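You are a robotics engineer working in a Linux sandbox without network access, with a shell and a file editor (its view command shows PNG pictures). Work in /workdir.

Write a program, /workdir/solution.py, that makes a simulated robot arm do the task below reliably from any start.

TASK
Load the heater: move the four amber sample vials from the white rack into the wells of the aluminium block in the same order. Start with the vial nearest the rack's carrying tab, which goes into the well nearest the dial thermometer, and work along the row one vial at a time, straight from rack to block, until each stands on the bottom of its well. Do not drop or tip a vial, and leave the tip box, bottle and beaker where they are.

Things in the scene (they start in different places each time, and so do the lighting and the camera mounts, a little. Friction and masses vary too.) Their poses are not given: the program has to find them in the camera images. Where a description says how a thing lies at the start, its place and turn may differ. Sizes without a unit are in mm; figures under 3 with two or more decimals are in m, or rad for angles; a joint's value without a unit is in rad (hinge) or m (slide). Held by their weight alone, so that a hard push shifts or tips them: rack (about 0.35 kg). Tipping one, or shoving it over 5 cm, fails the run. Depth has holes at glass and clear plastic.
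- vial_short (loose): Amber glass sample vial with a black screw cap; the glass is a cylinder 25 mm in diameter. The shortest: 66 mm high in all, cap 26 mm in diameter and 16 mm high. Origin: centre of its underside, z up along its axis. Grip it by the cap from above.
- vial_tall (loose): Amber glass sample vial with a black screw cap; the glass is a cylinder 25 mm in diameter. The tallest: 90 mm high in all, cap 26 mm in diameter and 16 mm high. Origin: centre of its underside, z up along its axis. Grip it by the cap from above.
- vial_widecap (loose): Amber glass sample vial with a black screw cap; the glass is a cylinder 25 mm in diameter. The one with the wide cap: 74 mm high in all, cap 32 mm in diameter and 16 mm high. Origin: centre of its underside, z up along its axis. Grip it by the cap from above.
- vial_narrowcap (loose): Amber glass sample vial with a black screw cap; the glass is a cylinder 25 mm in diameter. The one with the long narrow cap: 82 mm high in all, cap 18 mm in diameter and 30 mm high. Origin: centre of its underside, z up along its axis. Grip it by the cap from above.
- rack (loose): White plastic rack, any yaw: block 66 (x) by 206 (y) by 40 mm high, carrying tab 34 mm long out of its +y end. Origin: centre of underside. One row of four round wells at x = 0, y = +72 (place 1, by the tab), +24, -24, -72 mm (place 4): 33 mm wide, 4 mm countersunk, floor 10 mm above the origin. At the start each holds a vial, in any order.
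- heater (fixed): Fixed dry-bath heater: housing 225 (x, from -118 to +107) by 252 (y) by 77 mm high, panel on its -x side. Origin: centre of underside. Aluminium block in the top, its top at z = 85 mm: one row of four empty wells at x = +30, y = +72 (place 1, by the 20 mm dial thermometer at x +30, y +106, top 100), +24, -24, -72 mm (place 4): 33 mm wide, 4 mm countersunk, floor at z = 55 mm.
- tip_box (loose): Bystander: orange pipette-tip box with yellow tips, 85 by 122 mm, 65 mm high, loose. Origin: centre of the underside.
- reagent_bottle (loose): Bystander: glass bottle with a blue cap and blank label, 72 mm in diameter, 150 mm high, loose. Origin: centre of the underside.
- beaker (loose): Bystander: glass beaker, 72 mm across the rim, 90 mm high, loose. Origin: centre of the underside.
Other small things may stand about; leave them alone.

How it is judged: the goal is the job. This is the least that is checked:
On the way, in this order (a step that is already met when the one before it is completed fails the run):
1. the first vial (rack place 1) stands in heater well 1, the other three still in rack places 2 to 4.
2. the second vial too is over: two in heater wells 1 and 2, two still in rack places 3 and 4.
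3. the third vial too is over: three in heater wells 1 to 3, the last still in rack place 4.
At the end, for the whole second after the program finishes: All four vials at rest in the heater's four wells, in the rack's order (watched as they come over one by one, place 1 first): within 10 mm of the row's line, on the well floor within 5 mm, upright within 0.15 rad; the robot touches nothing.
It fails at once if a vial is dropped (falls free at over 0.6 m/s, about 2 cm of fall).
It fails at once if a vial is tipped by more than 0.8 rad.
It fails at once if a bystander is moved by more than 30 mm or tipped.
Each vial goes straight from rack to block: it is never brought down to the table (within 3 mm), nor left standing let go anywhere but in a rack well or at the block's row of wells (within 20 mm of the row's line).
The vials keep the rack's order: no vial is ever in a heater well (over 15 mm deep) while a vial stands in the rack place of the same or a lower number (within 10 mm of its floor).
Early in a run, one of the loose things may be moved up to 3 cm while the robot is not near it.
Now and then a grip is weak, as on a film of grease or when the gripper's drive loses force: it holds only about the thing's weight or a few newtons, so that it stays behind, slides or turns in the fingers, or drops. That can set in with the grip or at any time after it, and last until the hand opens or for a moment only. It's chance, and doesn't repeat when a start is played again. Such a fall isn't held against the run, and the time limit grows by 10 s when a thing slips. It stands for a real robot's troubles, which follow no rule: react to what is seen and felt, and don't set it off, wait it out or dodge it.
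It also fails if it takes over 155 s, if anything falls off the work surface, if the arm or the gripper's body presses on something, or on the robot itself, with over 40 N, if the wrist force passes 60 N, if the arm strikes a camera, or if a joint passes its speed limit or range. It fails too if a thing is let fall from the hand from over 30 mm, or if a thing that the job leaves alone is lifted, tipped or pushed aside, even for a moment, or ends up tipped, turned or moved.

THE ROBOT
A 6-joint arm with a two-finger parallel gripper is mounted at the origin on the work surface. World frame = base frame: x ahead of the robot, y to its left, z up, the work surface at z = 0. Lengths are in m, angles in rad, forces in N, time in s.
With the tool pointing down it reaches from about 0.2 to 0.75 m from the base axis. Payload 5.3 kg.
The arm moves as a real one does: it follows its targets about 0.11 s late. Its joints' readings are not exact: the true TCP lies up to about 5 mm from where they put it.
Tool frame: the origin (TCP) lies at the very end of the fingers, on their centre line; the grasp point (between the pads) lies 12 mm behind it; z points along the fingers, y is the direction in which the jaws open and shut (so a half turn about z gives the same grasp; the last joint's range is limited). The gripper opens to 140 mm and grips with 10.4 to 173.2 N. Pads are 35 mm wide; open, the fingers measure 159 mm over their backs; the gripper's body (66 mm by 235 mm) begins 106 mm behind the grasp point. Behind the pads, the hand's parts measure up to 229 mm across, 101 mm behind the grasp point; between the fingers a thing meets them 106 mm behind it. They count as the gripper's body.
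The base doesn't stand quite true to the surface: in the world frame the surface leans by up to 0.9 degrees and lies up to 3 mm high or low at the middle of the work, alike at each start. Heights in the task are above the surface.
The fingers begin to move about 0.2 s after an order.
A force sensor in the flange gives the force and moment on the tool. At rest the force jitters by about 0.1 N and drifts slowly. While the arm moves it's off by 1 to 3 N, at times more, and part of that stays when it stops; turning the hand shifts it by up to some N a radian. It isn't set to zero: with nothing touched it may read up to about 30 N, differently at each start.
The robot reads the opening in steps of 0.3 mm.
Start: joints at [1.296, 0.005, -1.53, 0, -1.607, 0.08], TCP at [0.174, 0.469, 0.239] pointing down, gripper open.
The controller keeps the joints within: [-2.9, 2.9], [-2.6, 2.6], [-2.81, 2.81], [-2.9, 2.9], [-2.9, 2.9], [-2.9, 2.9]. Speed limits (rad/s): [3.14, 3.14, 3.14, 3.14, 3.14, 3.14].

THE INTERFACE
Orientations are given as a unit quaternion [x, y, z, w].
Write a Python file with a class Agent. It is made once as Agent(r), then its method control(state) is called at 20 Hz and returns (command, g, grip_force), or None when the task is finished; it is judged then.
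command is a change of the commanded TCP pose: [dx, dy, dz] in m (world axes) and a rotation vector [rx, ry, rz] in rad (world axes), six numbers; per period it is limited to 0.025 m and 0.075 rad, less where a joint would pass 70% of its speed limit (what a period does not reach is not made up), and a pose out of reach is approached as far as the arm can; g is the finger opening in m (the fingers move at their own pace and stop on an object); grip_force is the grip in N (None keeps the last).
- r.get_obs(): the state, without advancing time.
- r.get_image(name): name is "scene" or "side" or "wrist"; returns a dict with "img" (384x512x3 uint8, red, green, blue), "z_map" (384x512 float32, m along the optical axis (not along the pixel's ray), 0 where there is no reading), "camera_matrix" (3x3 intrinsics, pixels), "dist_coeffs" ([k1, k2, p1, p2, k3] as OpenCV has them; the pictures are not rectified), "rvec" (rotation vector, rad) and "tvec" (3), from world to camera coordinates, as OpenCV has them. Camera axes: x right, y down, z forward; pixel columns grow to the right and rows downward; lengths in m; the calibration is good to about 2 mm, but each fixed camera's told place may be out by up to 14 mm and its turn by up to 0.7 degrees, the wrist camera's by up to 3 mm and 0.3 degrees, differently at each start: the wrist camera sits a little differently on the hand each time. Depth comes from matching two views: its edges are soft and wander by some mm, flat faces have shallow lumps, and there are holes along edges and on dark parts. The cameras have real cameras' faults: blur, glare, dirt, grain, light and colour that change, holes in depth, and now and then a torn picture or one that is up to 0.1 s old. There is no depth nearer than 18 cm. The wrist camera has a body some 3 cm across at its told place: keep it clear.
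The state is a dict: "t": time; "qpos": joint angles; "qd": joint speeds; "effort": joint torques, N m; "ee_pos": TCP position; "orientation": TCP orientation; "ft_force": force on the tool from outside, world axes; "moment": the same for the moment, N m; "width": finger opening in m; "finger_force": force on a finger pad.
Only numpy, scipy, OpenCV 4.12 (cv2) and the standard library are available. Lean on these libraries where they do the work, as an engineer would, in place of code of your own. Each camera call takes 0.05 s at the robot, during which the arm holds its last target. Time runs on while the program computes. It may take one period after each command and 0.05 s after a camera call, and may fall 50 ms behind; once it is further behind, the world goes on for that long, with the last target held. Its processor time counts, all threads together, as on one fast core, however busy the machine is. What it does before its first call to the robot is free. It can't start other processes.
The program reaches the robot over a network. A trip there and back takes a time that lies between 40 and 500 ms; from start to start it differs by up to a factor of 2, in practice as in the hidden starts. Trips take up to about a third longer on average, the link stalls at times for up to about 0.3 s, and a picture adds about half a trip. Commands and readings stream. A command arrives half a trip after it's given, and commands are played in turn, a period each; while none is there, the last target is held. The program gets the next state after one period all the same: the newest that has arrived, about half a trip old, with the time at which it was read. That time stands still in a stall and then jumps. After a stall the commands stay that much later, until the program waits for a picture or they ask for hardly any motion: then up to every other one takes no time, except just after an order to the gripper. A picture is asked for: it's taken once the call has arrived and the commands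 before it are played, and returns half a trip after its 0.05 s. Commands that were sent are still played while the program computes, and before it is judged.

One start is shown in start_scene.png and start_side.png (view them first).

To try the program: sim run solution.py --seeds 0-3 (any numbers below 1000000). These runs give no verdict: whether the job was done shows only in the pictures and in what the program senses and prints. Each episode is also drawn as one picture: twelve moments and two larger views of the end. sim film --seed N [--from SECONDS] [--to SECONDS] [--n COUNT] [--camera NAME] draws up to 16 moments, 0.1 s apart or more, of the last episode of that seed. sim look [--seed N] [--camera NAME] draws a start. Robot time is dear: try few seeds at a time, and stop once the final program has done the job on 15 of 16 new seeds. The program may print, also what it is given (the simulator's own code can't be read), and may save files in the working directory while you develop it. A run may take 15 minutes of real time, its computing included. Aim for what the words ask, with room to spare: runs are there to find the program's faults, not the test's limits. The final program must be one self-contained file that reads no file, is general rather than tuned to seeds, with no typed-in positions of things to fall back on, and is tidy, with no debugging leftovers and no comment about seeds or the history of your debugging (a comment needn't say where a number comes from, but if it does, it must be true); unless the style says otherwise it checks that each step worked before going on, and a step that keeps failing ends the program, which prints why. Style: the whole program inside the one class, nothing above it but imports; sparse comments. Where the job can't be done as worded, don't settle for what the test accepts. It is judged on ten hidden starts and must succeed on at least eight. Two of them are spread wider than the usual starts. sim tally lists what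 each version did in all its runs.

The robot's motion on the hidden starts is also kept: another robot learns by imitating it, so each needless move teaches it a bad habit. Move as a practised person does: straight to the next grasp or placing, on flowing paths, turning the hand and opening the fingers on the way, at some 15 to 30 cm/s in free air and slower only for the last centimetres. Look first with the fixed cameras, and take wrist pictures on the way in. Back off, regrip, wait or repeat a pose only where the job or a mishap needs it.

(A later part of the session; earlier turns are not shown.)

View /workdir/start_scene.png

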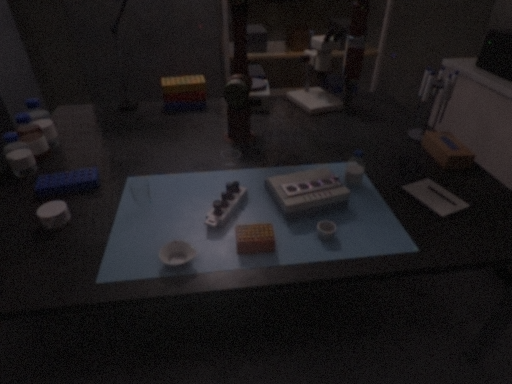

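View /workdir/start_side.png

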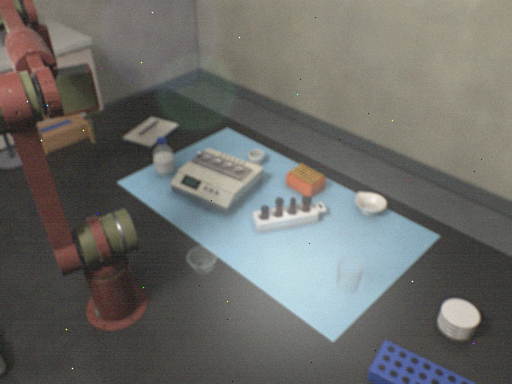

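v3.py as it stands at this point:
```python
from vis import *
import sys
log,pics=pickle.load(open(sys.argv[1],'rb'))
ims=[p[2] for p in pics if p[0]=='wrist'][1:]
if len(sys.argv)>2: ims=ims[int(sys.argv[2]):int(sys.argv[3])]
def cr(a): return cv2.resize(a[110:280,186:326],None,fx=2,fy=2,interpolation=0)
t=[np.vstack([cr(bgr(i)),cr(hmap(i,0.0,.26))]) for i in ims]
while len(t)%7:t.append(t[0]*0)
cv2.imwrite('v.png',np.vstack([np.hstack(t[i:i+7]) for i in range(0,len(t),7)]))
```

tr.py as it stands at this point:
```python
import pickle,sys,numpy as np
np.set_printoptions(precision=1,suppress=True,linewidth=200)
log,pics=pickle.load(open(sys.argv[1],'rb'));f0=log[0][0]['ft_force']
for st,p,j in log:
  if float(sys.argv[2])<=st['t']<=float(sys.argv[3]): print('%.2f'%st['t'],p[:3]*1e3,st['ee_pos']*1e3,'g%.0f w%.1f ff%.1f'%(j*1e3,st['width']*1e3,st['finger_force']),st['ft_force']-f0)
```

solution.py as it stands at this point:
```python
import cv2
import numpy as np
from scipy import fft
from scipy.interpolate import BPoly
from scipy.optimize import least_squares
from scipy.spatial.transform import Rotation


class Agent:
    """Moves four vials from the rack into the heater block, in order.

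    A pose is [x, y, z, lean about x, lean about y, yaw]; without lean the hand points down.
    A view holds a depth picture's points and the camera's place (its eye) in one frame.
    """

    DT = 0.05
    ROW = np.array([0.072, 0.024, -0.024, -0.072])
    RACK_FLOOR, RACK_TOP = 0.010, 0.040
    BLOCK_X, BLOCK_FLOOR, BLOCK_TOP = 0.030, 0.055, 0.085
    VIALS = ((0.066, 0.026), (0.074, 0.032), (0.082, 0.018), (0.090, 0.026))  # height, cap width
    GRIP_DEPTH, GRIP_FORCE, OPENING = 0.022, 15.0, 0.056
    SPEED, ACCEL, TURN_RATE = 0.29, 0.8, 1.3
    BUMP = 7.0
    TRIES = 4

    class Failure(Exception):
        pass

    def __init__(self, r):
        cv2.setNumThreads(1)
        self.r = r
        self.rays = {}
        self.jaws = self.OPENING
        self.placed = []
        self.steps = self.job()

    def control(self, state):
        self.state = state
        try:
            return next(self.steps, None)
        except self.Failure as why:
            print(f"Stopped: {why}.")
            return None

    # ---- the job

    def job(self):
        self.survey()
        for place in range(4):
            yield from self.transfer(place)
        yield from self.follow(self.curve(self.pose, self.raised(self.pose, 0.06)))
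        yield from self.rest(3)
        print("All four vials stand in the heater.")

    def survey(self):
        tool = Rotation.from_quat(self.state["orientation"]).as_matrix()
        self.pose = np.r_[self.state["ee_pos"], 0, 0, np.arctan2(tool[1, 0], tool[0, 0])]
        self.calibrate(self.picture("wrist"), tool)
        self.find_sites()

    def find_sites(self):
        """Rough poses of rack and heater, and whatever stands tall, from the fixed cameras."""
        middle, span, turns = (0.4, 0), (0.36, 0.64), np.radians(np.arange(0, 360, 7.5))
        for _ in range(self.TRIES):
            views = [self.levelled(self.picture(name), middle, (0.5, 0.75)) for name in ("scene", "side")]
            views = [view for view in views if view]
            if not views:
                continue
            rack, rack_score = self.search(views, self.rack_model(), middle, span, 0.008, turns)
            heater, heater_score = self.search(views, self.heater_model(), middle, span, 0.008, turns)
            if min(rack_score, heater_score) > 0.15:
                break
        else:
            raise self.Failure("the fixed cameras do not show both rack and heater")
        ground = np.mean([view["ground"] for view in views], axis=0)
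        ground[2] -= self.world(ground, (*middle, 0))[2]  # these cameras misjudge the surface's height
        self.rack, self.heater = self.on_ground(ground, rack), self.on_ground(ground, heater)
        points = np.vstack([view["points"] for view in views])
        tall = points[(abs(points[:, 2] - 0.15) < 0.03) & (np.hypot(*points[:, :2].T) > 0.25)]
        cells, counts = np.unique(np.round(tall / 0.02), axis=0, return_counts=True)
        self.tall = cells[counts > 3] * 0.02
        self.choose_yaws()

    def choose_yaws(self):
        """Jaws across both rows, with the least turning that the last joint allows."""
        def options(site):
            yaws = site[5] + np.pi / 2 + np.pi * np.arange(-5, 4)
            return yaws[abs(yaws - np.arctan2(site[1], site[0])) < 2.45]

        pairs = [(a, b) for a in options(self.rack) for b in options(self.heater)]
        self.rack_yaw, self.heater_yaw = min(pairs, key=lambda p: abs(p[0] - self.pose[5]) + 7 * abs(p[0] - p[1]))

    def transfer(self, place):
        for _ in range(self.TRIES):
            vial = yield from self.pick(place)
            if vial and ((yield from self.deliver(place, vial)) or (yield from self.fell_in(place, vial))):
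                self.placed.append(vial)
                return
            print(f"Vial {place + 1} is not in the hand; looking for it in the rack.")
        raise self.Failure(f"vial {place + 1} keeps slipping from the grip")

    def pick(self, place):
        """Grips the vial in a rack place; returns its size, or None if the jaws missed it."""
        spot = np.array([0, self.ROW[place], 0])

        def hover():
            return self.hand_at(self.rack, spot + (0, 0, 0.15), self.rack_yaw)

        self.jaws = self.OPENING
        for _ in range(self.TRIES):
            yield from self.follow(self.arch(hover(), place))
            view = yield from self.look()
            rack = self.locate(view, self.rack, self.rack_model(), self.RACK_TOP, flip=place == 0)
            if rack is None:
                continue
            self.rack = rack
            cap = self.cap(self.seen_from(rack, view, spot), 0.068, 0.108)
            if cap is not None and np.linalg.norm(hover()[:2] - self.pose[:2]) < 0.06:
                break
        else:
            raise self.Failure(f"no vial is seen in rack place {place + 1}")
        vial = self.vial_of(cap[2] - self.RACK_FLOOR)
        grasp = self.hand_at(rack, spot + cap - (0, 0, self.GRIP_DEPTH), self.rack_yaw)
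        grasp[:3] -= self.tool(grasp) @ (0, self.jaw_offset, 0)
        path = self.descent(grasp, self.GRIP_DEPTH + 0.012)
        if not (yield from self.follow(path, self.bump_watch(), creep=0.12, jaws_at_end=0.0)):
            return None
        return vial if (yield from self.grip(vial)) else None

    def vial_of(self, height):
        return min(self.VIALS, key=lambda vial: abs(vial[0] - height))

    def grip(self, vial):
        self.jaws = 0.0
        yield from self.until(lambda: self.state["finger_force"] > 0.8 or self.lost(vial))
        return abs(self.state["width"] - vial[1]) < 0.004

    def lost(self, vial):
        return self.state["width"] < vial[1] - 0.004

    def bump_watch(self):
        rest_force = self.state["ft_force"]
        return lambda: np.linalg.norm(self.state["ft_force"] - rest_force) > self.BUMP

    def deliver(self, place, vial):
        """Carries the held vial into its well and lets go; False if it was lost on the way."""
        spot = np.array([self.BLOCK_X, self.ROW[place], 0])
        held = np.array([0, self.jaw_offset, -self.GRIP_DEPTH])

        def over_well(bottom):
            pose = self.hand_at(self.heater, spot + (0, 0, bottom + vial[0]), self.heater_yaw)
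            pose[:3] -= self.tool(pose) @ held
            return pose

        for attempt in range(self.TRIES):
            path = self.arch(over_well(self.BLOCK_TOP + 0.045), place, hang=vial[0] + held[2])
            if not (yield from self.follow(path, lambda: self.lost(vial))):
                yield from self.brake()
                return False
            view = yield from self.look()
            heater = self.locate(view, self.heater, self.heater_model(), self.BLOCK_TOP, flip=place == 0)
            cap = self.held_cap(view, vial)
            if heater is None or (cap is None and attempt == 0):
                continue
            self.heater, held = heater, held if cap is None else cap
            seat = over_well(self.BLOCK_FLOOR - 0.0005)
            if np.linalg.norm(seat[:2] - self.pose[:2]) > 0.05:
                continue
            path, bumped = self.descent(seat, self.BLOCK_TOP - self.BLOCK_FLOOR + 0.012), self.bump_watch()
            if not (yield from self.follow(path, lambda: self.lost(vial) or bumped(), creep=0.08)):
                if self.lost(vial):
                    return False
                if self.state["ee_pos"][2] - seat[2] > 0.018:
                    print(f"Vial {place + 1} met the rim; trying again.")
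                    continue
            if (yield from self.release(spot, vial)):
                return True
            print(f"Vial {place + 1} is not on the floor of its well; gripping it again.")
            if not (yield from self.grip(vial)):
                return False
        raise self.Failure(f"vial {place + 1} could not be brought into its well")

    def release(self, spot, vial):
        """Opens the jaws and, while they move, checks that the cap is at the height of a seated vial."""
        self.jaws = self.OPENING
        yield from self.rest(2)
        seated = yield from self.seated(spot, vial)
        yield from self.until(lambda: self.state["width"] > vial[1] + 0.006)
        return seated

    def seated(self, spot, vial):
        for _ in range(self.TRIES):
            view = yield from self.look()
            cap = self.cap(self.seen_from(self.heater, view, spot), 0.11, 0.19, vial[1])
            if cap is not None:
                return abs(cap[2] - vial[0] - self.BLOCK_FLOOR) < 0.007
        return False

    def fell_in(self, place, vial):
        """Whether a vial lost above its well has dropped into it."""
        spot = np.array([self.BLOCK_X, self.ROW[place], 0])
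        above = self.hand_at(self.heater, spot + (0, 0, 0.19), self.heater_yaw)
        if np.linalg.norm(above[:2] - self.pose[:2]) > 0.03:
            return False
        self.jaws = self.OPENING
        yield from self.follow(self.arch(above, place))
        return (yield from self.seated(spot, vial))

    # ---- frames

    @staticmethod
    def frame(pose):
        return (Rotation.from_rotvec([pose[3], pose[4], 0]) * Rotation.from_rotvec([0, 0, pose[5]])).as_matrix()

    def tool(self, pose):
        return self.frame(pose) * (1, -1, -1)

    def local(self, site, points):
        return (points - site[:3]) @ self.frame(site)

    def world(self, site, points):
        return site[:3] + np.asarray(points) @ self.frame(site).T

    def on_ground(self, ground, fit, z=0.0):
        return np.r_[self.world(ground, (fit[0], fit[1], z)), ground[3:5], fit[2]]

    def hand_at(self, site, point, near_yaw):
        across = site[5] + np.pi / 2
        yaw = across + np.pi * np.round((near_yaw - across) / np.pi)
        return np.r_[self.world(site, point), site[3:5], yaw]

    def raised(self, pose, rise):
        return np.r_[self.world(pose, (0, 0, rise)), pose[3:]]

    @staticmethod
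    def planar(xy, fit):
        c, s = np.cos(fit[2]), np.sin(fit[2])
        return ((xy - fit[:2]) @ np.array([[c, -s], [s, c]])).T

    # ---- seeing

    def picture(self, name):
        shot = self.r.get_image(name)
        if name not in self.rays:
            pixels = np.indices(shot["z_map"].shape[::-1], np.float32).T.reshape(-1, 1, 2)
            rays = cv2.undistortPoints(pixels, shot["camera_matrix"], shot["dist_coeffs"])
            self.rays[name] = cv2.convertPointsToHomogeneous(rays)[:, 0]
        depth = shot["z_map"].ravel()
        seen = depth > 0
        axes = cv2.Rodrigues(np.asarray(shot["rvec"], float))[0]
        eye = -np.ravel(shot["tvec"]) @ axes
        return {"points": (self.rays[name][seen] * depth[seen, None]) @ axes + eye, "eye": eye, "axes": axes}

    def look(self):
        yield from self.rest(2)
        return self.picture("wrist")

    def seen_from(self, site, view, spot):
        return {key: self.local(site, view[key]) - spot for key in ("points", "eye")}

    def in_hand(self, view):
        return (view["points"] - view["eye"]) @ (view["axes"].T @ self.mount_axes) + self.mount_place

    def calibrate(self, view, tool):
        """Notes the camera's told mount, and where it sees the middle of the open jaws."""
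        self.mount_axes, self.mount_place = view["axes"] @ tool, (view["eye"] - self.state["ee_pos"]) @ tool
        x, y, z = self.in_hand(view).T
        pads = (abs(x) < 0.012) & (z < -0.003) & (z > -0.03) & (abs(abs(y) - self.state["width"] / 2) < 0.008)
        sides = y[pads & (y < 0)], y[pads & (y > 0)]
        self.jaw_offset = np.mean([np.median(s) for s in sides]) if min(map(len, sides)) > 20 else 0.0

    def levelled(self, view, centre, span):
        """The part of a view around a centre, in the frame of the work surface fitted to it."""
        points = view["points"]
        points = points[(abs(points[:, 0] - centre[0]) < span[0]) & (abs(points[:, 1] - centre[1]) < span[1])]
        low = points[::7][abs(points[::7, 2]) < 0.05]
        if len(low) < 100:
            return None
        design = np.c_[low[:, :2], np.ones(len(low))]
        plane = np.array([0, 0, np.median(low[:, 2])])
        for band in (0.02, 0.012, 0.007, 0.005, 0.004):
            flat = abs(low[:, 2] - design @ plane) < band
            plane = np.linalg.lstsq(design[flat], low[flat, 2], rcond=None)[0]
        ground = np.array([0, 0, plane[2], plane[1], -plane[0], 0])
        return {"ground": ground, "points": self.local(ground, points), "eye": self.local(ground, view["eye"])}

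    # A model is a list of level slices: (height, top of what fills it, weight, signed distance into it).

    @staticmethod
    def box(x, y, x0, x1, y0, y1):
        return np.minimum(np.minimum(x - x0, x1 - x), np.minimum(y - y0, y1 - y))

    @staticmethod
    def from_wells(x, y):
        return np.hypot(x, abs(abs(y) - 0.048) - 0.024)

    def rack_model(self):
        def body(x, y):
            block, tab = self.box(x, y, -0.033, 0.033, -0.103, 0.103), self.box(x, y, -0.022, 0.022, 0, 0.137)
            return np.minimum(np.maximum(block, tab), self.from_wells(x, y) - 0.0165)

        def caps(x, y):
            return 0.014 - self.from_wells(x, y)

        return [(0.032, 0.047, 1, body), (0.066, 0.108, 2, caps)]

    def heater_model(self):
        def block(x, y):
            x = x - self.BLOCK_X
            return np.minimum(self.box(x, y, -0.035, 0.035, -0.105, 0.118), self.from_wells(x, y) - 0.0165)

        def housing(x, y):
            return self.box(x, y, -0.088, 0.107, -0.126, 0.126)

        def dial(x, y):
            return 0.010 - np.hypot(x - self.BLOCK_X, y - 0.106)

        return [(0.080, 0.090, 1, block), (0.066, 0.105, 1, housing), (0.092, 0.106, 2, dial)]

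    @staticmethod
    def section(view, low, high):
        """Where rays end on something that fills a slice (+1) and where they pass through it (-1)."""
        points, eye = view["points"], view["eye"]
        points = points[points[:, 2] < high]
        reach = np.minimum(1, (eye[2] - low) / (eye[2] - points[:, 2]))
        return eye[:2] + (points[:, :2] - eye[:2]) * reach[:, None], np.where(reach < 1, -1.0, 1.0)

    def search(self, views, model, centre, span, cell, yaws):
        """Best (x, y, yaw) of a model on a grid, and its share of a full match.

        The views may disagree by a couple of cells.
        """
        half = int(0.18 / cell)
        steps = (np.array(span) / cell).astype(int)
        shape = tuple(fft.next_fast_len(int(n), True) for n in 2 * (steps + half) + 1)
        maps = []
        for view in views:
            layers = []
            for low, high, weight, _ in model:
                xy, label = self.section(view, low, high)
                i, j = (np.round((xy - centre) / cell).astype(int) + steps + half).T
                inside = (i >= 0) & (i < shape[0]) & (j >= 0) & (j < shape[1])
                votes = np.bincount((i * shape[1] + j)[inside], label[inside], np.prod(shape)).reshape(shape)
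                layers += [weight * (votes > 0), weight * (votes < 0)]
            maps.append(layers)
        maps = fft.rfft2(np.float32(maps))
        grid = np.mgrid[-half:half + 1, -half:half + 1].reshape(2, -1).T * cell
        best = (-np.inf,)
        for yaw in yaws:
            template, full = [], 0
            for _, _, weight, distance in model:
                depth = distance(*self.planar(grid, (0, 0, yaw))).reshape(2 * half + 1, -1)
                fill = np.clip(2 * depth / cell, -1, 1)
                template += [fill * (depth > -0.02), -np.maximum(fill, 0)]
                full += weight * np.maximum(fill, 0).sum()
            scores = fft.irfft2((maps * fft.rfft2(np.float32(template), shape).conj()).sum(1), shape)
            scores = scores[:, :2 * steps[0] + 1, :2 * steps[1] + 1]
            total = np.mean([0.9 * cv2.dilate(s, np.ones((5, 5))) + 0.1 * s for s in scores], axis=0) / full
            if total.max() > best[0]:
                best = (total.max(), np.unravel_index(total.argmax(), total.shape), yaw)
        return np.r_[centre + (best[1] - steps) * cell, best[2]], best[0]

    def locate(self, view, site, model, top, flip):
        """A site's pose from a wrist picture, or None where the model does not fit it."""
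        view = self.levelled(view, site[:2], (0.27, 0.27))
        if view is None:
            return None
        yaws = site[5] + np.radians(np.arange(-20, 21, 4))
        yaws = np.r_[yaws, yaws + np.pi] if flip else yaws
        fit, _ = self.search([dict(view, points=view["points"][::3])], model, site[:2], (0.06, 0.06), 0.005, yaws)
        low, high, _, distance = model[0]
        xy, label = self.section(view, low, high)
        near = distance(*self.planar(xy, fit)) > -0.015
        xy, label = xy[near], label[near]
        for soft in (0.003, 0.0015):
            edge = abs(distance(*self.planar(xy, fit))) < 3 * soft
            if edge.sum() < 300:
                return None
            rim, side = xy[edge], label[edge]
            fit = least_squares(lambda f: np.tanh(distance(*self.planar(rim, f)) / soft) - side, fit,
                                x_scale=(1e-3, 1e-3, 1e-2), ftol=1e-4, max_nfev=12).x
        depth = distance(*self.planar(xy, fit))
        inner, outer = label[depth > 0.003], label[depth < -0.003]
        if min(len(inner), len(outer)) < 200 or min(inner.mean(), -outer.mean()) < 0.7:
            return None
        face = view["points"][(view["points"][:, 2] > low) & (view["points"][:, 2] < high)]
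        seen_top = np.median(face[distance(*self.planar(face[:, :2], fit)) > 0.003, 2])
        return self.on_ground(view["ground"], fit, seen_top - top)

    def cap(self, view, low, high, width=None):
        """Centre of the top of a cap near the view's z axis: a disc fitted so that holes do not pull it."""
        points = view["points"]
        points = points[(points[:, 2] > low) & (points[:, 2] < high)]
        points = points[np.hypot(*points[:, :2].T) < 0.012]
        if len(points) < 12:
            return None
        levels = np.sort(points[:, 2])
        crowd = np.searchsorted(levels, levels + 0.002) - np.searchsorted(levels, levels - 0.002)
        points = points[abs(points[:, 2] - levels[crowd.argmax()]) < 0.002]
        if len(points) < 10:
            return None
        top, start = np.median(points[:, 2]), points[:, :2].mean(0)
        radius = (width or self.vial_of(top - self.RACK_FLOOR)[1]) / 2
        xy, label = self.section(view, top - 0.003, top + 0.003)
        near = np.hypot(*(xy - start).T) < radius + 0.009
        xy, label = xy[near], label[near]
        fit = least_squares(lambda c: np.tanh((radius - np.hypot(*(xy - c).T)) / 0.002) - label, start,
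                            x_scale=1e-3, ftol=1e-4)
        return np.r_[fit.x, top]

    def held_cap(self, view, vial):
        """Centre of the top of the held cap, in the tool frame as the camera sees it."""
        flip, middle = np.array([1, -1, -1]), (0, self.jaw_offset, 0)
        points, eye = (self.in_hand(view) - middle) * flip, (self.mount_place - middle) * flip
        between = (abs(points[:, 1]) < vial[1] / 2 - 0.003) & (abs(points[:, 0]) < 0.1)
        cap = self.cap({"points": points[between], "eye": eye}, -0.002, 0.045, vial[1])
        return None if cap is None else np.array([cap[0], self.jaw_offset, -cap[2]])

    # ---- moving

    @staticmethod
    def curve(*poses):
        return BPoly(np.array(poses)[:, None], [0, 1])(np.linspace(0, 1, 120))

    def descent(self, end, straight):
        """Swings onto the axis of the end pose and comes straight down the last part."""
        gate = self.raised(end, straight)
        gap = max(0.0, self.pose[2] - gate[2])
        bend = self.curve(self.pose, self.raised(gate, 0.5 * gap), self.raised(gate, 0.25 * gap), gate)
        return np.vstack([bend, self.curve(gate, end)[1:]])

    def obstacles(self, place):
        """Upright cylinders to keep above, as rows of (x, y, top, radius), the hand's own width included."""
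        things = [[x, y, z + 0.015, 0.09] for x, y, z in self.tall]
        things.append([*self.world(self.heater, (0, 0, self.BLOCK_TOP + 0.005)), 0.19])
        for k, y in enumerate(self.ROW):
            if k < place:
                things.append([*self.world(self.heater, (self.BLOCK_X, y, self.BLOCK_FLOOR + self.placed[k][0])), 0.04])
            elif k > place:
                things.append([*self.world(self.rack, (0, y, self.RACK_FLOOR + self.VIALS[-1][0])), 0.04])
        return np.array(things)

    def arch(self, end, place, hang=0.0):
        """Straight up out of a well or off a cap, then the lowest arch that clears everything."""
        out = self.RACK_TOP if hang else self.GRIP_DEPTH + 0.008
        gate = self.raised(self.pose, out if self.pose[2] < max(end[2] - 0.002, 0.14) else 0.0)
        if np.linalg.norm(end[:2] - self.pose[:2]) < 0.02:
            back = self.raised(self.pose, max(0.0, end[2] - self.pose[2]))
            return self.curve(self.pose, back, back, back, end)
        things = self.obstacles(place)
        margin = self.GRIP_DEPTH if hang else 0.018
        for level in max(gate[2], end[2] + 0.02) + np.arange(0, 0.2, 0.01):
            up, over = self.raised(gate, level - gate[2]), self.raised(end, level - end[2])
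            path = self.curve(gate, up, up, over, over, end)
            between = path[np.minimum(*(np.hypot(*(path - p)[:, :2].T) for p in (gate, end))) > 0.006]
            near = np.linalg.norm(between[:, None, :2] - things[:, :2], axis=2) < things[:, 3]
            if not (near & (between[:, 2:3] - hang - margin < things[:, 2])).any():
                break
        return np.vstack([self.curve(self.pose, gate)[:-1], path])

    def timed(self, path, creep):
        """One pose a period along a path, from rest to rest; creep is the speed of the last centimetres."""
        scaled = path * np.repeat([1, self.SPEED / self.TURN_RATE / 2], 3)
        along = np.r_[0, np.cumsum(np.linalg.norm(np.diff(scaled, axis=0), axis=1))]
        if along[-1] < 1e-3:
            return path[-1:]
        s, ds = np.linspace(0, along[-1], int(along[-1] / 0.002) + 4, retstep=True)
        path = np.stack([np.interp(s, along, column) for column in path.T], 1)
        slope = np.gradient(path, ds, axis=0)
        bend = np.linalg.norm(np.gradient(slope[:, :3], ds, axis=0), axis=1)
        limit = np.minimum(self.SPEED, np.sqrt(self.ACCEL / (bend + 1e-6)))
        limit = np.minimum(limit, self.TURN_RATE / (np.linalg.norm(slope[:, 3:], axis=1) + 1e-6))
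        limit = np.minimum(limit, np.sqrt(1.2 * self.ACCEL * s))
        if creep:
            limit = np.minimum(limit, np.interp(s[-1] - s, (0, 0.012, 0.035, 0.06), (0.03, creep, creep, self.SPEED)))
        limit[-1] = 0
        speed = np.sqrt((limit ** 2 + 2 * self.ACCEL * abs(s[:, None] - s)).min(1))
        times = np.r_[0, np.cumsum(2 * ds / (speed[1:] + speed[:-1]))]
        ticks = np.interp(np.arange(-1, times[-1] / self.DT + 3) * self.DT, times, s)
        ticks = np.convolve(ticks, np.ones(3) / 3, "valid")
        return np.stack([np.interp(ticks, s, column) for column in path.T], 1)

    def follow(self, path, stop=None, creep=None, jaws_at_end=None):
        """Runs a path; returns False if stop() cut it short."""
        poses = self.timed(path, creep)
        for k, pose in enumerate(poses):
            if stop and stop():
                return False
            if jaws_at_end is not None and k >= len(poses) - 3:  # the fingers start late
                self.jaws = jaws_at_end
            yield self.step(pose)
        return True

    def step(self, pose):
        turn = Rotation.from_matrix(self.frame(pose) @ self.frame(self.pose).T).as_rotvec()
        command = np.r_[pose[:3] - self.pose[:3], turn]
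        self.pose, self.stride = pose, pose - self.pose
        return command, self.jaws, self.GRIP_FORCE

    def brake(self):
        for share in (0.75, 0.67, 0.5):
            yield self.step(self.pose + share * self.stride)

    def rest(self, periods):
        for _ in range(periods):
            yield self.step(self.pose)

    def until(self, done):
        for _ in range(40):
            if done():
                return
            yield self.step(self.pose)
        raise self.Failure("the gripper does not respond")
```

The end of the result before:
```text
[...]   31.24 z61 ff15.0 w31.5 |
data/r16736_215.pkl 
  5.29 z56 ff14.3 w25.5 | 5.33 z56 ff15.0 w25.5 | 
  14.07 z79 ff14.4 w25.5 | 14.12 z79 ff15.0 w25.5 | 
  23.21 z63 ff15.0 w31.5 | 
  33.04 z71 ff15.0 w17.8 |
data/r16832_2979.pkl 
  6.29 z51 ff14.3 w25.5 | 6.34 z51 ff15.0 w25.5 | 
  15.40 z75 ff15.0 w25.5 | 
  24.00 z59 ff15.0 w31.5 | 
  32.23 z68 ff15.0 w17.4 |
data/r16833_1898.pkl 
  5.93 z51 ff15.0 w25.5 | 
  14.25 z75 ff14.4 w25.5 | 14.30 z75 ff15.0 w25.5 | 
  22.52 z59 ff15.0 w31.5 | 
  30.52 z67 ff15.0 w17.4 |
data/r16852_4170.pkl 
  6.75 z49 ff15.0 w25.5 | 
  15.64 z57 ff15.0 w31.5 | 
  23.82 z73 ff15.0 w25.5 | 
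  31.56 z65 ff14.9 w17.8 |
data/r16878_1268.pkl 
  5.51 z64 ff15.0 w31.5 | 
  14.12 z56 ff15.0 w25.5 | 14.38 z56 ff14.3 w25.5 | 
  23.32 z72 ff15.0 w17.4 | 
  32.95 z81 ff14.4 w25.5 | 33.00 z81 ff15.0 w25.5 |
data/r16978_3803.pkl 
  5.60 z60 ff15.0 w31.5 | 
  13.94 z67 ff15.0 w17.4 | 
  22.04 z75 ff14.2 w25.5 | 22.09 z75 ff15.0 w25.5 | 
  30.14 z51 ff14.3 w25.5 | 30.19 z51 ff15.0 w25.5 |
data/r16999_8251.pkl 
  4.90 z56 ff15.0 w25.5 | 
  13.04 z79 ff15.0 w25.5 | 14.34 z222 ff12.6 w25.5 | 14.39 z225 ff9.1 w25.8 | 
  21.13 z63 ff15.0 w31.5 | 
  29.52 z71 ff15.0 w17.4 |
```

```bash
cd /workdir; grep locate log.txt | tr -d '[]' | awk '{d=sqrt($3*$3+$4*$4); if(d>8 || $8>80 || $8<-80) print}'; cat > t4.py <<'E'
import pickle,glob,time,numpy as np,sys
from solution import Agent
np.set_printoptions(precision=1,suppress=True,linewidth=200)
class R:
    def __init__(s,p):s.p=iter(p)
    def get_image(s,n):return next(s.p)[2]
for f in sys.argv[1:]:
    log,pics=pickle.load(open(f,'rb'));a=Agent(R(pics));a.state=log[0][0];o=a.search
    sc=[]
    def se(views,model,*k):
        r=o(views,model,*k)
        if len(model)==2:
            v2=[dict(v,points=v['points'][np.hypot(*(v['points'][:,:2]-r[0][:2]).T)>.14]) for v in views];r2=o(v2,model,*k)
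            fl=o(views,model,r[0][:2],(.05,.05),.008,r[0][2]+np.pi+np.radians([-7.5,0,7.5]))
            sc.append('rack %.2f other %.2f flip %.2f'%(r[1],r2[1],fl[1]))
        else:
            fl=o(views,model,r[0][:2],(.05,.05),.008,r[0][2]+np.pi+np.radians([-7.5,0,7.5]));sc.append('heater %.2f flip %.2f'%(r[1],fl[1]))
        return r
    a.search=se;a.survey();print(f,*sc,end=' ')
    for p in pics[3:]:
        v=a.picture('wrist');w=p[3]['width'];z=p[4][2]
        if w<.05 and z>.16:
            vial=min(a.VIALS,key=lambda v:abs(v[1]-w));c=a.held_cap(v,vial);q=a.in_hand(v)-c
            q=q[(np.hypot(q[:,0],q[:,1])<vial[1]/2-.002)&(abs(q[:,1])<vial[1]/2-.004)&(abs(q[:,2])<.004)]
            print('| z%.0f w%.0f s%.3f'%(c[2]*1e3,w*1e3,np.polyfit(q[:,0],q[:,2],1)[0]),end=' ')
    print()
E
OMP_NUM_THREADS=1 python3 t4.py data/r* old/r*
```

```text
    3.42 locate -16.9  11.5  -1.    4.9   6.1 -28.6
    7.98 locate  -8.1  14.   -4.2   9.    0.8 -67.1
    4.42 locate  16.  -10.4  -2.6  -6.5  -1.3  32. 
    8.83 locate   6.7 -12.   -6.2  -9.1   1.5 -58.7
    3.79 locate   5.1 -23.9  -7.4  -7.4   3.2  17.5
    7.67 locate   0.4 -15.9  -4.1  -4.4   4.7  35.7
    3.54 locate 13.2  7.7 -4.6  2.  -4.4 46.8
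    7.03 locate   6.4   7.1  -4.7   2.1  -5.3 -63.2
    4.49 locate  19.   -6.1  -2.8   9.9   5.9 -59.2
    9.24 locate  11.1  -2.8  -1.5   6.4   3.1 -67.7
    4.20 locate 10.7 -4.2 -2.5  1.4 -2.2 65.4
    8.48 locate  9.3  2.2 -2.4  4.  -1.9  7.4
    9.60 locate   5.1  -7.9  -5.5  -0.3   5.7 -28.4
    3.84 locate  0.3 -8.  -3.3 -8.2  1.7 12.2
    4.04 locate -10.4   3.3  -1.7  -2.2   6.4 -46.8
    8.14 locate -10.5   3.1  -2.8  -2.    2.6 -86.9
    7.55 locate  0.8  8.8 -1.9  5.8  0.7 46.3
data/r16728_5022.pkl rack 0.34 other 0.00 flip 0.16 heater 0.75 flip 0.57 | z-22 w18 s0.003 | z-22 w25 s0.006 | z-22 w31 s-0.004 | z-22 w25 s0.009 
data/r16732_3269.pkl rack 0.28 other 0.00 flip 0.14 heater 0.76 flip 0.60 | z-22 w25 s0.005 | z-22 w31 s0.005 | z-21 w18 s0.039 | z-22 w25 s0.013 
data/r16734_2299.pkl rack 0.35 other 0.02 flip 0.16 heater 0.81 flip 0.60 | z-22 w17 s-0.011 | z-21 w25 s-0.008 | z-21 w25 s-0.007 | z-21 w31 s-0.006 
data/r16736_215.pkl rack 0.29 other 0.02 flip 0.10 heater 0.79 flip 0.59 | z-21 w25 s0.004 | z-22 w25 s-0.001 | z-21 w31 s0.010 | z-22 w18 s-0.002 
data/r16832_2979.pkl rack 0.38 other 0.02 flip 0.18 heater 0.72 flip 0.59 | z-21 w25 s-0.001 | z-21 w25 s-0.010 | z-22 w31 s-0.004 | z-21 w17 s-0.012 
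data/r16833_1898.pkl rack 0.31 other 0.00 flip 0.18 heater 0.77 flip 0.60 | z-21 w25 s0.002 | z-22 w25 s-0.009 | z-21 w31 s-0.004 | z-21 w17 s-0.039 
data/r16852_4170.pkl rack 0.38 other 0.01 flip 0.24 heater 0.76 flip 0.60 | z-22 w25 s0.003 | z-22 w31 s-0.003 | z-22 w25 s-0.001 | z-22 w18 s0.019 
data/r16878_1268.pkl rack 0.37 other 0.00 flip 0.20 heater 0.80 flip 0.61 | z-22 w31 s-0.006 | z-21 w25 s-0.009 | z-22 w17 s-0.011 | z-21 w25 s-0.003 
data/r16978_3803.pkl rack 0.39 other 0.01 flip 0.27 heater 0.76 flip 0.60 | z-21 w31 s-0.000 | z-21 w17 s0.011 | z-21 w25 s-0.003 | z-21 w25 s0.003 
data/r16999_8251.pkl rack 0.40 other 0.00 flip 0.27 heater 0.78 flip 0.60 | z-21 w25 s0.003 | z-15 w26 s0.099 | z-21 w31 s0.004 | z-22 w17 s0.009 
old/r16090_3477.pkl rack 0.39 other 0.00 flip 0.21 heater 0.82 flip 0.61 | z-22 w25 s0.006 | z-22 w31 s-0.008 | z-22 w25 s-0.006 | z-22 w17 s0.020 
old/r16105_844.pkl rack 0.31 other 0.00 flip 0.14 heater 0.76 flip 0.59 | z-22 w25 s0.008 | z-22 w25 s0.007 | z-23 w17 s0.042 | z-22 w31 s0.001 
old/r16254_263.pkl rack 0.34 other 0.00 flip 0.20 heater 0.80 flip 0.61 | z-22 w31 s-0.002 | z-22 w25 s0.003 | z-23 w18 s-0.018 | z-20 w25 s-0.001 
old/r16256_1300.pkl rack 0.36 other -0.00 flip 0.23 heater 0.70 flip 0.57 | z-21 w31 s-0.005 | z-23 w17 s-0.004 | z-22 w25 s0.001 | z-21 w25 s0.008 
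old/r16259_3064.pkl rack 0.45 other 0.00 flip 0.23 heater 0.77 flip 0.60 | z-20 w25 s0.022 | z-22 w17 s-0.025 | z-22 w25 s-0.002 | z-21 w31 s-0.012 
old/r16275_7822.pkl rack 0.46 other 0.00 flip 0.24 heater 0.78 flip 0.61 | z-23 w17 s-0.023 | z-19 w31 s0.007 | z-22 w25 s-0.009 | z-22 w25 s-0.001 
old/r16326_1815.pkl rack 0.44 other 0.01 flip 0.24 heater 0.78 flip 0.58 | z-22 w25 s0.002 | z-22 w18 s-0.004 | z-21 w25 s-0.006 | z-21 w31 s-0.002 
old/r16329_3157.pkl rack 0.42 other -0.00 flip 0.25 heater 0.76 flip 0.58 | z-15 w25 s-0.022 | z-20 w25 s-0.019 | z-23 w17 s0.038 | z-22 w31 s-0.005
```

```bash
cd /workdir; python3 v3.py data/r16999_8251.pkl 0 7; python3 tr.py data/r16999_8251.pkl 15.5 18.2 | awk 'NR%2'
```

View /workdir/v.png

```text
15.54 [ 541.8 -169.1  194.6] [ 543.3 -163.5  217.4] g0 w25.8 ff8.7 [-1.5 -1.   0.5]
15.64 [ 541.8 -169.1  194.3] [ 542.9 -167.1  207.1] g0 w25.8 ff8.7 [-0.9 -0.8 -1.4]
15.97 [ 541.8 -168.9  191.6] [ 541.9 -169.   196.2] g0 w25.8 ff8.7 [-0.5 -0.1 -0.2]
16.07 [ 542.  -168.6  184.6] [ 541.9 -169.3  195.6] g0 w25.8 ff8.7 [-1.1 -0.5  0.2]
16.17 [ 542.2 -168.2  172.9] [ 541.9 -169.4  193.5] g0 w25.8 ff8.7 [-1.4 -0.5  1.2]
16.27 [ 542.2 -168.   161.4] [ 542.  -169.5  188.5] g0 w25.8 ff8.7 [-0.7  0.1  0.1]
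16.37 [ 542.2 -167.9  153. ] [ 542.1 -169.5  178.9] g0 w25.8 ff8.7 [-0.8 -1.   0.6]
16.47 [ 542.2 -167.7  145. ] [ 541.8 -169.4  166.9] g0 w25.8 ff8.7 [ 0.3 -0.3 -1.5]
16.57 [ 542.2 -167.6  137.2] [ 541.6 -169.4  157. ] g0 w25.8 ff8.7 [-1.1  1.2 -1. ]
16.67 [ 542.3 -167.5  131. ] [ 541.7 -169.4  148.9] g0 w25.8 ff8.7 [-1.   0.1  0.8]
16.77 [ 542.3 -167.4  127.2] [ 541.9 -169.1  141.1] g0 w25.8 ff8.7 [-1.1 -0.2  0.2]
16.87 [ 542.3 -167.4  125.9] [ 541.9 -168.7  134.1] g0 w25.8 ff8.7 [-0.4  0.3 -1. ]
16.97 [ 542.3 -167.4  125.8] [ 541.8 -168.7  129.3] g56 w25.8 ff8.7 [-0.6  0.1 -0.4]
17.07 [ 542.3 -167.4  125.8] [ 542.  -168.2  126.9] g56 w25.8 ff8.7 [-1.6 -0.1 -0.7]
17.17 [ 542.3 -167.4  125.8] [ 542.4 -167.9  126.5] g56 w25.8 ff8.7 [-1.1  0.1  1.1]
17.45 [ 542.3 -167.4  127. ] [ 542.5 -167.3  126.4] g56 w54.3 ff0.0 [-0.9 -0.   0.2]
17.55 [ 542.3 -167.5  131.6] [ 542.4 -167.2  126.3] g56 w55.9 ff0.0 [-1.  -0.1  0.1]
17.65 [ 542.2 -167.7  141.2] [ 542.5 -167.2  126.3] g56 w55.9 ff0.0 [-1.2  0.1 -0. ]
17.75 [ 542.2 -167.9  153.3] [ 542.4 -167.2  126.6] g56 w55.9 ff0.0 [ 0.2 -0.1 -1.8]
17.85 [ 542.4 -165.1  161.6] [ 541.2 -166.9  132.2] g56 w55.9 ff0.0 [-1.4  0.3 -0.4]
17.95 [ 543.  -153.7  164.8] [ 541.2 -166.8  142.3] g56 w55.9 ff0.0 [-1.1  0.9 -0.9]
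18.05 [ 544.1 -134.4  166.7] [ 542.  -166.2  154.1] g56 w55.9 ff0.0 [ 0.5 -1.9  0.1]
18.15 [ 545.6 -108.6  167.9] [ 542.9 -159.   161.1] g56 w55.9 ff0.0 [ 1.  -3.3 -0.2]
```

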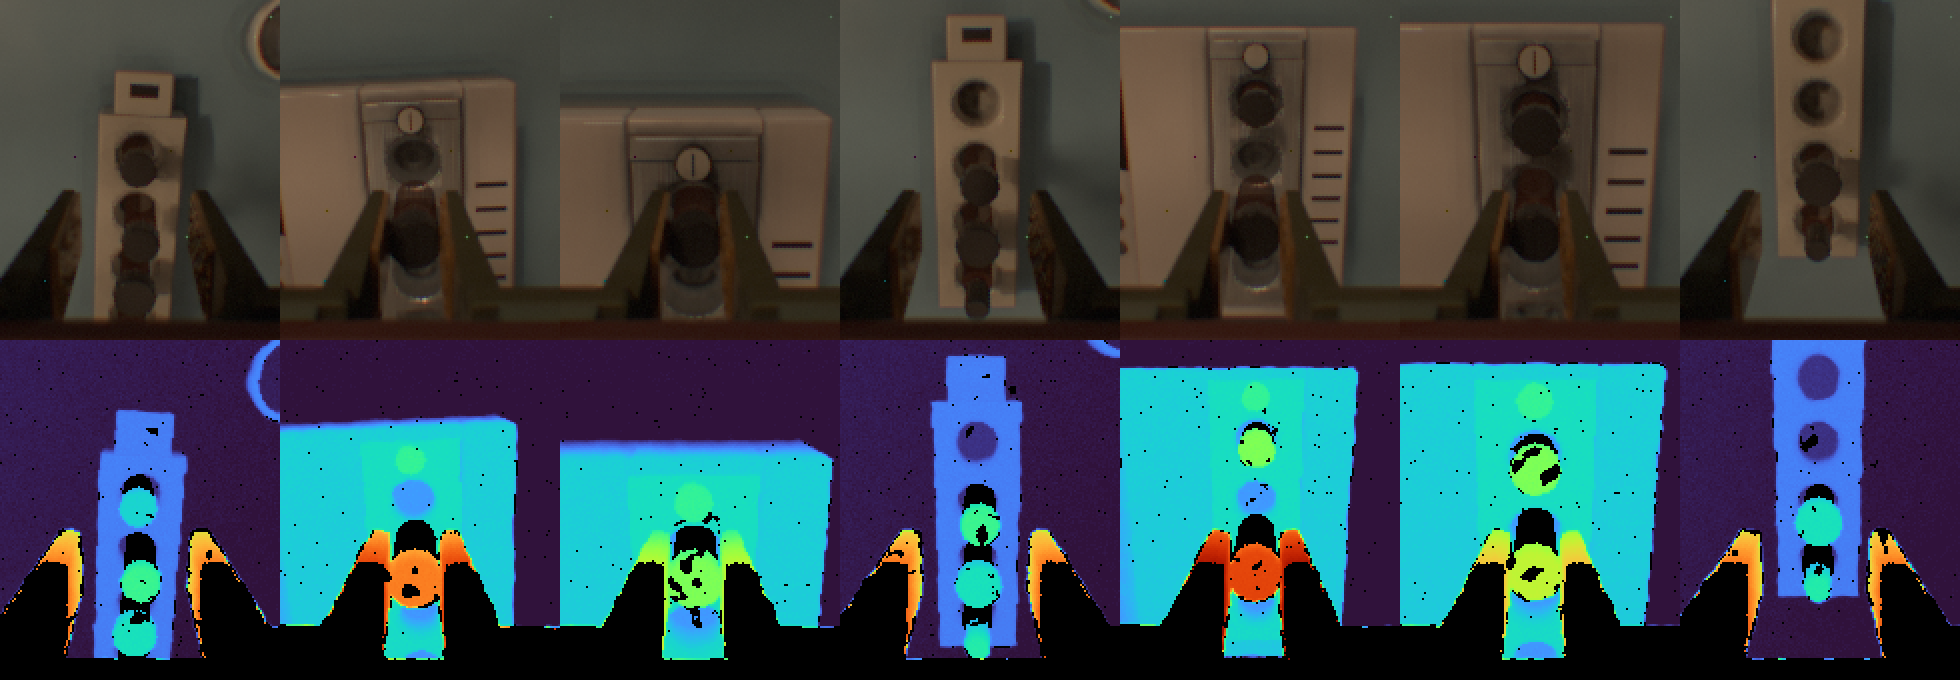

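```bash
cd /workdir; python3 - <<'E'
s=open('solution.py').read()
def rep(a,b):
    global s
    assert s.count(a)==1,a
    s=s.replace(a,b)
rep("heater_score) > 0.15","heater_score) > 0.08")
a=s.index('    def held_cap');b=s.index('    # ---- moving')
s=s[:a]+'''    def held_cap(self, view, vial):
        """Centre of the held cap's top in the tool frame, and the vial's turn about the jaws' axis."""
        flip, middle = np.array([1, -1, -1]), (0, self.jaw_offset, 0)
        points, eye = (self.in_hand(view) - middle) * flip, (self.mount_place - middle) * flip
        points = points[(abs(points[:, 1]) < vial[1] / 2 - 0.003) & (abs(points[:, 0]) < 0.1)]
        turn = 0.0
        for _ in range(3):
            axes = Rotation.from_rotvec([0, turn, 0]).as_matrix()
            cap = self.cap({"points": points @ axes, "eye": eye @ axes}, -0.002, 0.045, vial[1])
            if cap is None:
                return None
            x, y, z = (points @ axes - (cap[0], 0, cap[2])).T
            face = (np.hypot(x, y) < vial[1] / 2 - 0.003) & (abs(z) < 0.004)
            slope = theilslopes(z[face], x[face]).slope if face.sum() > 30 else 0.0
            if abs(slope) < 0.04:
                break
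            turn -= np.arctan(slope)
        return (axes @ (cap[0], 0, cap[2])) * flip + middle, turn

'''+s[b:]
rep("from scipy.spatial.transform import Rotation\n","from scipy.spatial.transform import Rotation\nfrom scipy.stats import theilslopes\n")
rep('''        return np.r_[self.world(pose, (0, 0, rise)), pose[3:]]''','''        return np.r_[pose[:3] + rise * self.frame(self.rack)[:, 2], pose[3:]]''')
a=s.index('    def deliver');b=s.index('    def release')
s=s[:a]+'''    def deliver(self, place, vial):
        """Carries the held vial into its well and lets go; False if it was lost on the way."""
        spot = np.array([self.BLOCK_X, self.ROW[place], 0])
        grasp = self.pose
        held, turn = np.array([0, self.jaw_offset, -self.GRIP_DEPTH]), 0.0

        def over_well(bottom):
            pose = self.hand_at(self.heater, spot + (0, 0, bottom + vial[0]), self.heater_yaw)
            pose[3:5] -= turn * self.frame(pose)[:2, 1]
            pose[:3] -= self.tool(pose) @ held
            return pose

        def slipping():
            over_rack = np.linalg.norm(self.pose[:3] - grasp[:3]) < self.RACK_TOP
            return self.lost(vial) or (over_rack and self.weak())

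        for _ in range(2 * self.TRIES):
            path = self.arch(over_well(self.BLOCK_TOP + 0.045), place, hang=vial[0] + held[2])
            if not (yield from self.follow(path, slipping)):
                yield from self.brake()
                if (yield from self.secure(grasp, vial)):
                    continue
                return False
            view = yield from self.look()
            heater = self.locate(view, self.heater, self.heater_model(), self.BLOCK_TOP, flip=place == 0)
            in_hand = self.held_cap(view, vial)
            if heater is None or in_hand is None:
                continue
            self.heater, (held, turn) = heater, in_hand
            seat = over_well(self.BLOCK_FLOOR - 0.0005)
            if np.linalg.norm(seat[:2] - self.pose[:2]) > 0.05:
                continue
            path, bumped = self.descent(seat, self.BLOCK_TOP - self.BLOCK_FLOOR + 0.012), self.bump_watch()
            if not (yield from self.follow(path, lambda: self.lost(vial) or bumped(), creep=0.08)):
                if self.lost(vial):
                    return False
                if self.state["ee_pos"][2] - seat[2] > 0.018:
                    print(f"Vial {place + 1} met the rim; trying again.")
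                    continue
            if (yield from self.release(spot, vial)):
                return True
            print(f"Vial {place + 1} is not on the floor of its well; gripping it again.")
            if not (yield from self.grip(vial)):
                return False
        raise self.Failure(f"vial {place + 1} could not be brought into its well")

    def secure(self, grasp, vial):
        """Sets a weakly held vial back into the rack and grips it afresh; False if it has left the jaws."""
        yield from self.until(lambda: self.lost(vial) or not self.weak()
                              or abs(self.state["ee_pos"][2] - self.pose[2]) < 0.004)
        if self.lost(vial) or not self.weak():
            return not self.lost(vial)
        print("The grip is weak; setting the vial back to grip it again.")
        if not (yield from self.follow(self.curve(self.pose, grasp), lambda: self.lost(vial), creep=0.08)):
            return False
        self.jaws = vial[1] + 0.012
        yield from self.until(lambda: self.state["width"] > vial[1] + 0.006)
        return (yield from self.grip(vial))

'''+s[b:]
rep('''    def bump_watch''','''    def weak(self):
        return self.state["finger_force"] < 0.7 * self.GRIP_FORCE

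    def bump_watch''')
rep('"the gripper does not respond"','"the robot does not respond to its orders"')
open('solution.py','w').write(s)
E
cat > t5.py <<'E'
import pickle,sys,time,numpy as np
from solution import Agent
class R:
    def __init__(s,p):s.p=iter(p)
    def get_image(s,n):return next(s.p)[2]
T=[]
for f in sys.argv[1:]:
    log,pics=pickle.load(open(f,'rb'));a=Agent(R(pics));a.state=log[0][0];a.survey();print(f,end=' ')
    for p in pics[3:]:
        v=a.picture('wrist');w=p[3]['width'];z=p[4][2]
        if w<.05 and z>.16:
            vial=min(a.VIALS,key=lambda v:abs(v[1]-w));t=time.time();c,t2=a.held_cap(v,vial);T.append(time.time()-t);print('| x%.1f z%.0f t%.3f'%(c[0]*1e3,c[2]*1e3,t2),end=' ')
    print()
print(np.mean(T),max(T))
E
OMP_NUM_THREADS=1 python3 t5.py data/r* old/r*
```

```text
data/r16728_5022.pkl | x-0.4 z-22 t0.000 | x-0.6 z-22 t0.000 | x-0.9 z-22 t0.000 | x-1.0 z-22 t0.000 
data/r16732_3269.pkl | x-0.4 z-22 t0.000 | x-0.9 z-22 t0.000 | x-0.5 z-21 t0.000 | x-1.0 z-22 t0.000 
data/r16734_2299.pkl | x0.7 z-22 t0.000 | x0.1 z-21 t0.000 | x0.3 z-21 t0.000 | x-0.3 z-21 t0.000 
data/r16736_215.pkl | x-0.7 z-21 t0.000 | x-0.4 z-22 t0.000 | x-0.4 z-21 t0.000 | x0.1 z-22 t0.000 
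data/r16832_2979.pkl | x-0.2 z-21 t0.000 | x-0.3 z-21 t0.000 | x-0.6 z-22 t0.000 | x-0.7 z-21 t0.000 
data/r16833_1898.pkl | x-1.0 z-21 t0.000 | x-0.1 z-22 t0.000 | x-0.6 z-21 t0.000 | x-0.4 z-21 t0.000 
data/r16852_4170.pkl | x-0.4 z-22 t0.000 | x-0.8 z-22 t0.000 | x0.2 z-22 t0.000 | x-0.5 z-22 t0.000 
data/r16878_1268.pkl | x-0.2 z-22 t0.000 | x0.3 z-21 t0.000 | x-0.9 z-22 t0.000 | x-0.7 z-21 t0.000 
data/r16978_3803.pkl | x-0.3 z-21 t0.000 | x-0.1 z-21 t0.000 | x0.7 z-21 t0.000 | x-0.5 z-21 t0.000 
data/r16999_8251.pkl | x-1.1 z-21 t0.000 | x0.1 z-15 t0.104 | x-0.5 z-21 t0.000 | x-0.4 z-22 t0.000 
old/r16090_3477.pkl | x-0.1 z-22 t0.000 | x-1.8 z-22 t0.000 | x-1.2 z-22 t0.000 | x-1.8 z-22 t0.000 
old/r16105_844.pkl | x-0.6 z-22 t0.000 | x-0.4 z-22 t0.000 | x-0.7 z-23 t0.000 | x-0.9 z-22 t0.000 
old/r16254_263.pkl | x-1.0 z-22 t0.000 | x-1.7 z-22 t0.000 | x-1.3 z-23 t-0.046 | x-1.3 z-20 t0.000 
old/r16256_1300.pkl | x-1.8 z-21 t0.000 | x-0.3 z-23 t0.000 | x-0.8 z-22 t0.000 | x-1.0 z-21 t0.000 
old/r16259_3064.pkl | x0.1 z-20 t0.000 | x-1.2 z-22 t0.000 | x-0.1 z-22 t0.000 | x-0.8 z-21 t0.000 
old/r16275_7822.pkl | x-0.8 z-23 t0.000 | x-1.7 z-19 t0.000 | x-0.7 z-22 t0.000 | x-0.8 z-22 t0.000 
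old/r16326_1815.pkl | x-0.5 z-22 t0.000 | x-0.6 z-22 t0.000 | x-0.9 z-21 t0.000 | x-1.3 z-21 t0.000 
old/r16329_3157.pkl | x-1.3 z-15 t0.000 | x-0.6 z-20 t0.000 | x-1.3 z-23 t0.000 | x-1.7 z-22 t0.000 
0.024032645755343966 0.1257927417755127
```

```bash
cd /workdir; python3 - <<'E'
s=open('solution.py').read()
s=s.replace("from scipy.stats import theilslopes\n","").replace("theilslopes(z[face], x[face]).slope","np.polyfit(x[face], z[face], 1)[0]").replace("if abs(slope) < 0.04:","if abs(slope) * vial[1] < 0.001:")
open('solution.py','w').write(s)
E
OMP_NUM_THREADS=1 python3 t5.py data/r* old/r* | grep -v 't0.000.*t0.000.*t0.000.*t0.000'
cat > inj.txt <<'E'

_Dbg = Agent
class Agent(_Dbg):
    fake=None; done=set()
    def once(s,k):
        if k in s.done: return False
        s.done.add(k); s.say('INJECT',k); return True
    def control(s,st):
        if s.fake=='weak':
            if s.jaws>0: s.fake=None
            elif st['finger_force']>5 :
                s.n+=1
                if s.n>4: st=dict(st,finger_force=6.)
        out=super().control(st)
        if s.fake=='drop' and out is not None:
            s.n+=1
            if s.n<4: out=(out[0],.04,out[2])
            elif s.n>30: s.fake=None
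        return out
    def pick(s,place):
        if place<2 and s.once('rack%d'%place):
            s.rack=s.rack+np.r_[.03*s.frame(s.rack)[:,1]*(1-2*place),0,0,.15*(1-2*place)]
        if place==0 and s.once('weak'): s.fake='weak'; s.n=0
        return (yield from super().pick(place))
    def descent(s,end,straight):
        k=len(s.placed)
        if s.jaws>0 and k==1 and s.once('tilt'):
            end[3:5]+=.15*s.frame(end)[:2,1]
        if s.jaws==0 and k==2 and s.once('rim'):
            end=end+np.r_[.014*s.frame(end)[:,1],0,0,0]
        if s.jaws==0 and k==3 and s.once('drop'): s.fake='drop'; s.n=0
        return super().descent(end,straight)
    def held_cap(s,*a):
        o=super().held_cap(*a); s.say('  held',o and (o[0]*1e3,round(o[1],3))); return o
E
mv data/r* old/; cat solution.py dbg.txt inj.txt > dev.py; sim run dev.py --seeds 20-21
```

```text
data/r16999_8251.pkl | x-1.1 z-21 t0.000 | x0.1 z-15 t0.106 | x-0.5 z-21 t0.000 | x-0.4 z-22 t0.000 
0.018347604407204524 0.04429960250854492
seed 20: ran (38.81 s, 0.17 s of it while the program computed)
  peaks (forces smoothed over 0.04 s; joint_speed as a share of its limit): {'wrist_N': 26.52, 'joint_speed': 0.32}
  printed:
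    0.00 INJECT rack0
    0.00 INJECT weak
    3.83 locate [   0.3  -25.4   -5.1    2.7    9.  -143.9]
    3.83   cap [-0.5  1.7 84.5]
    7.90 locate [ -4.2   5.4  -3.2   2.3   8.2 -22.5]
    7.90   cap [ 0.7  0.3 21.6]
    7.90   held (array([  0.7,   0.1, -21.6]), 0.0)
    9.44   cap [  0.   -0.  129.3]
    9.68 INJECT rack1
    12.18 locate [ -3.9  30.5   0.2   0.7   0.8 149.2]
    12.18   cap [-1.2 -1.1 76.2]
    12.18 INJECT tilt
    16.27 locate [ 0.2  0.   0.   0.3 -0.1 -0.2]
    16.27   cap [-2.6  0.2 21.6]
    16.27   cap [-0.1  0.1 21.6]
    16.27   held (array([ -3.4,   0.1, -21.3]), np.float64(-0.15))
    17.85   cap [ -0.1   0.2 121.1]
    20.49 locate [-0.8 -0.3 -0.1 -0.2 -0.7  4.9]
    20.49   cap [ -1.8  -0.5 100.4]
    24.38 locate [ 0.1  0.4 -0.  -0.1  0.4 -3.6]
    24.38   cap [ 0.6  0.3 21.6]
    24.38   held (array([  0.6,   0.1, -21.6]), 0.0)
    24.38 INJECT rim
    Vial 3 met the rim; trying again.
    26.31 locate [ 0.2 -0.3 -0.   0.2 -0.1  3.7]
    26.31   cap [ 0.4 -0.4 29.9]
    26.31   held (array([  0.4,   0.1, -29.9]), 0.0)
    27.90   cap [  0.3  -0.8 145.4]
    30.63 locate [-0.5 -0.1 -0.1  0.1 -0.4 -3.4]
    30.63   cap [ 1.   0.5 92.4]
    34.62 locate [ 0.3  0.5 -0.   0.5 -0.   0.5]
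    34.62   cap [ 1.5  0.2 15.6]
    34.62   held (array([  1.5,   0.1, -15.6]), 0.0)
    34.62 INJECT drop
    36.32   cap [ -0.2   0.4 136.9]
    All four vials stand in the heater.
    saved 17396_7139
seed 21: ran (41.15 s, 0.51 s of it while the program computed)
  peaks (forces smoothed over 0.04 s; joint_speed as a share of its limit): {'wrist_N': 32.56, 'joint_speed': 0.34}
  printed:
    0.00 INJECT rack0
    0.00 INJECT weak
    4.26 locate [  -8.1   32.4   -3.6    1.2    1.9 -117.7]
    4.26   cap [ 0.9 -1.2 76.4]
    8.01 locate [  2.8   5.5  -2.6  -0.4  -0.9 -69.7]
    8.01   cap [-0.2 -0.2 21.1]
    8.01   held (array([ -0.2,   0.1, -21.1]), 0.0)
    9.57   cap [  0.1   0.1 121.1]
    9.82 INJECT rack1
    11.72 locate [ 15.2 -26.   -0.8   0.   -1.7 145.2]
    11.72   cap [-1.   1.1 84.2]
    11.72 INJECT tilt
    15.58 locate [ 0.7 -0.4  0.  -0.1 -0.4  5.3]
    15.58   cap [-2.3 -0.3 21.6]
    15.58   cap [-0.2  0.2 21.3]
    15.58   held (array([ -3.3,   0.1, -21. ]), np.float64(-0.146))
    17.14   cap [ -0.3   0.3 129. ]
    19.55 locate [-0.4  0.2 -0.1 -0.7  0.8  1.3]
    19.55   cap [ -0.7   1.6 100. ]
    23.56 locate [ 0.4  0.5  0.2 -0.1 -0.1 -4.2]
    23.56   cap [-0.4  0.3 21.6]
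    23.56   held (array([ -0.4,   0.1, -21.6]), 0.0)
    23.56 INJECT rim
    Vial 3 met the rim; trying again.
    25.56 locate [ 0.1  0.1 -0.1 -0.1 -0.1  0.7]
    25.56   cap [-0.  -0.4 31.7]
    25.56   held (array([ -0. ,   0.1, -31.7]), 0.0)
    27.17   cap [  0.8   0.3 145.3]
    29.87 locate [-0.3 -0.3 -0.  -0.3 -0.2  1.6]
    29.87   cap [ 0.6 -0.  91.9]
    34.38 locate [ 0.1 -0.6  0.2 -0.2 -0.2 -0.4]
    34.38   cap [ 0.1 -0.1 21.6]
    34.38   held (array([  0.1,   0.1, -21.6]), 0.0)
    34.38 INJECT drop
    35.99   cap [-15.2   0.9 119.3]
    Vial 4 is not in the hand; looking for it in the rack.
    38.54 locate [-0.1  0.  -0.1 -0.1  0.1 -1.6]
    38.54   cap None
    38.89 locate [ 0.2 -0.   0.1  0.  -0.1  1.4]
    38.89   cap None
    39.25 locate [-0.2 -0.1 -0.  -0.1  0.1 -5.9]
    39.25   cap None
    39.60 locate [ 0.1  0.1 -0.   0.  -0.1  4.7]
    39.60   cap None
    Stopped: no vial is seen in rack place 4.
    saved 17396_4382
seed 20 drawn, picture: /workdir/pics/film_31_20.png
seed 21 drawn, picture: /workdir/pics/film_31_21.png
2 run
```

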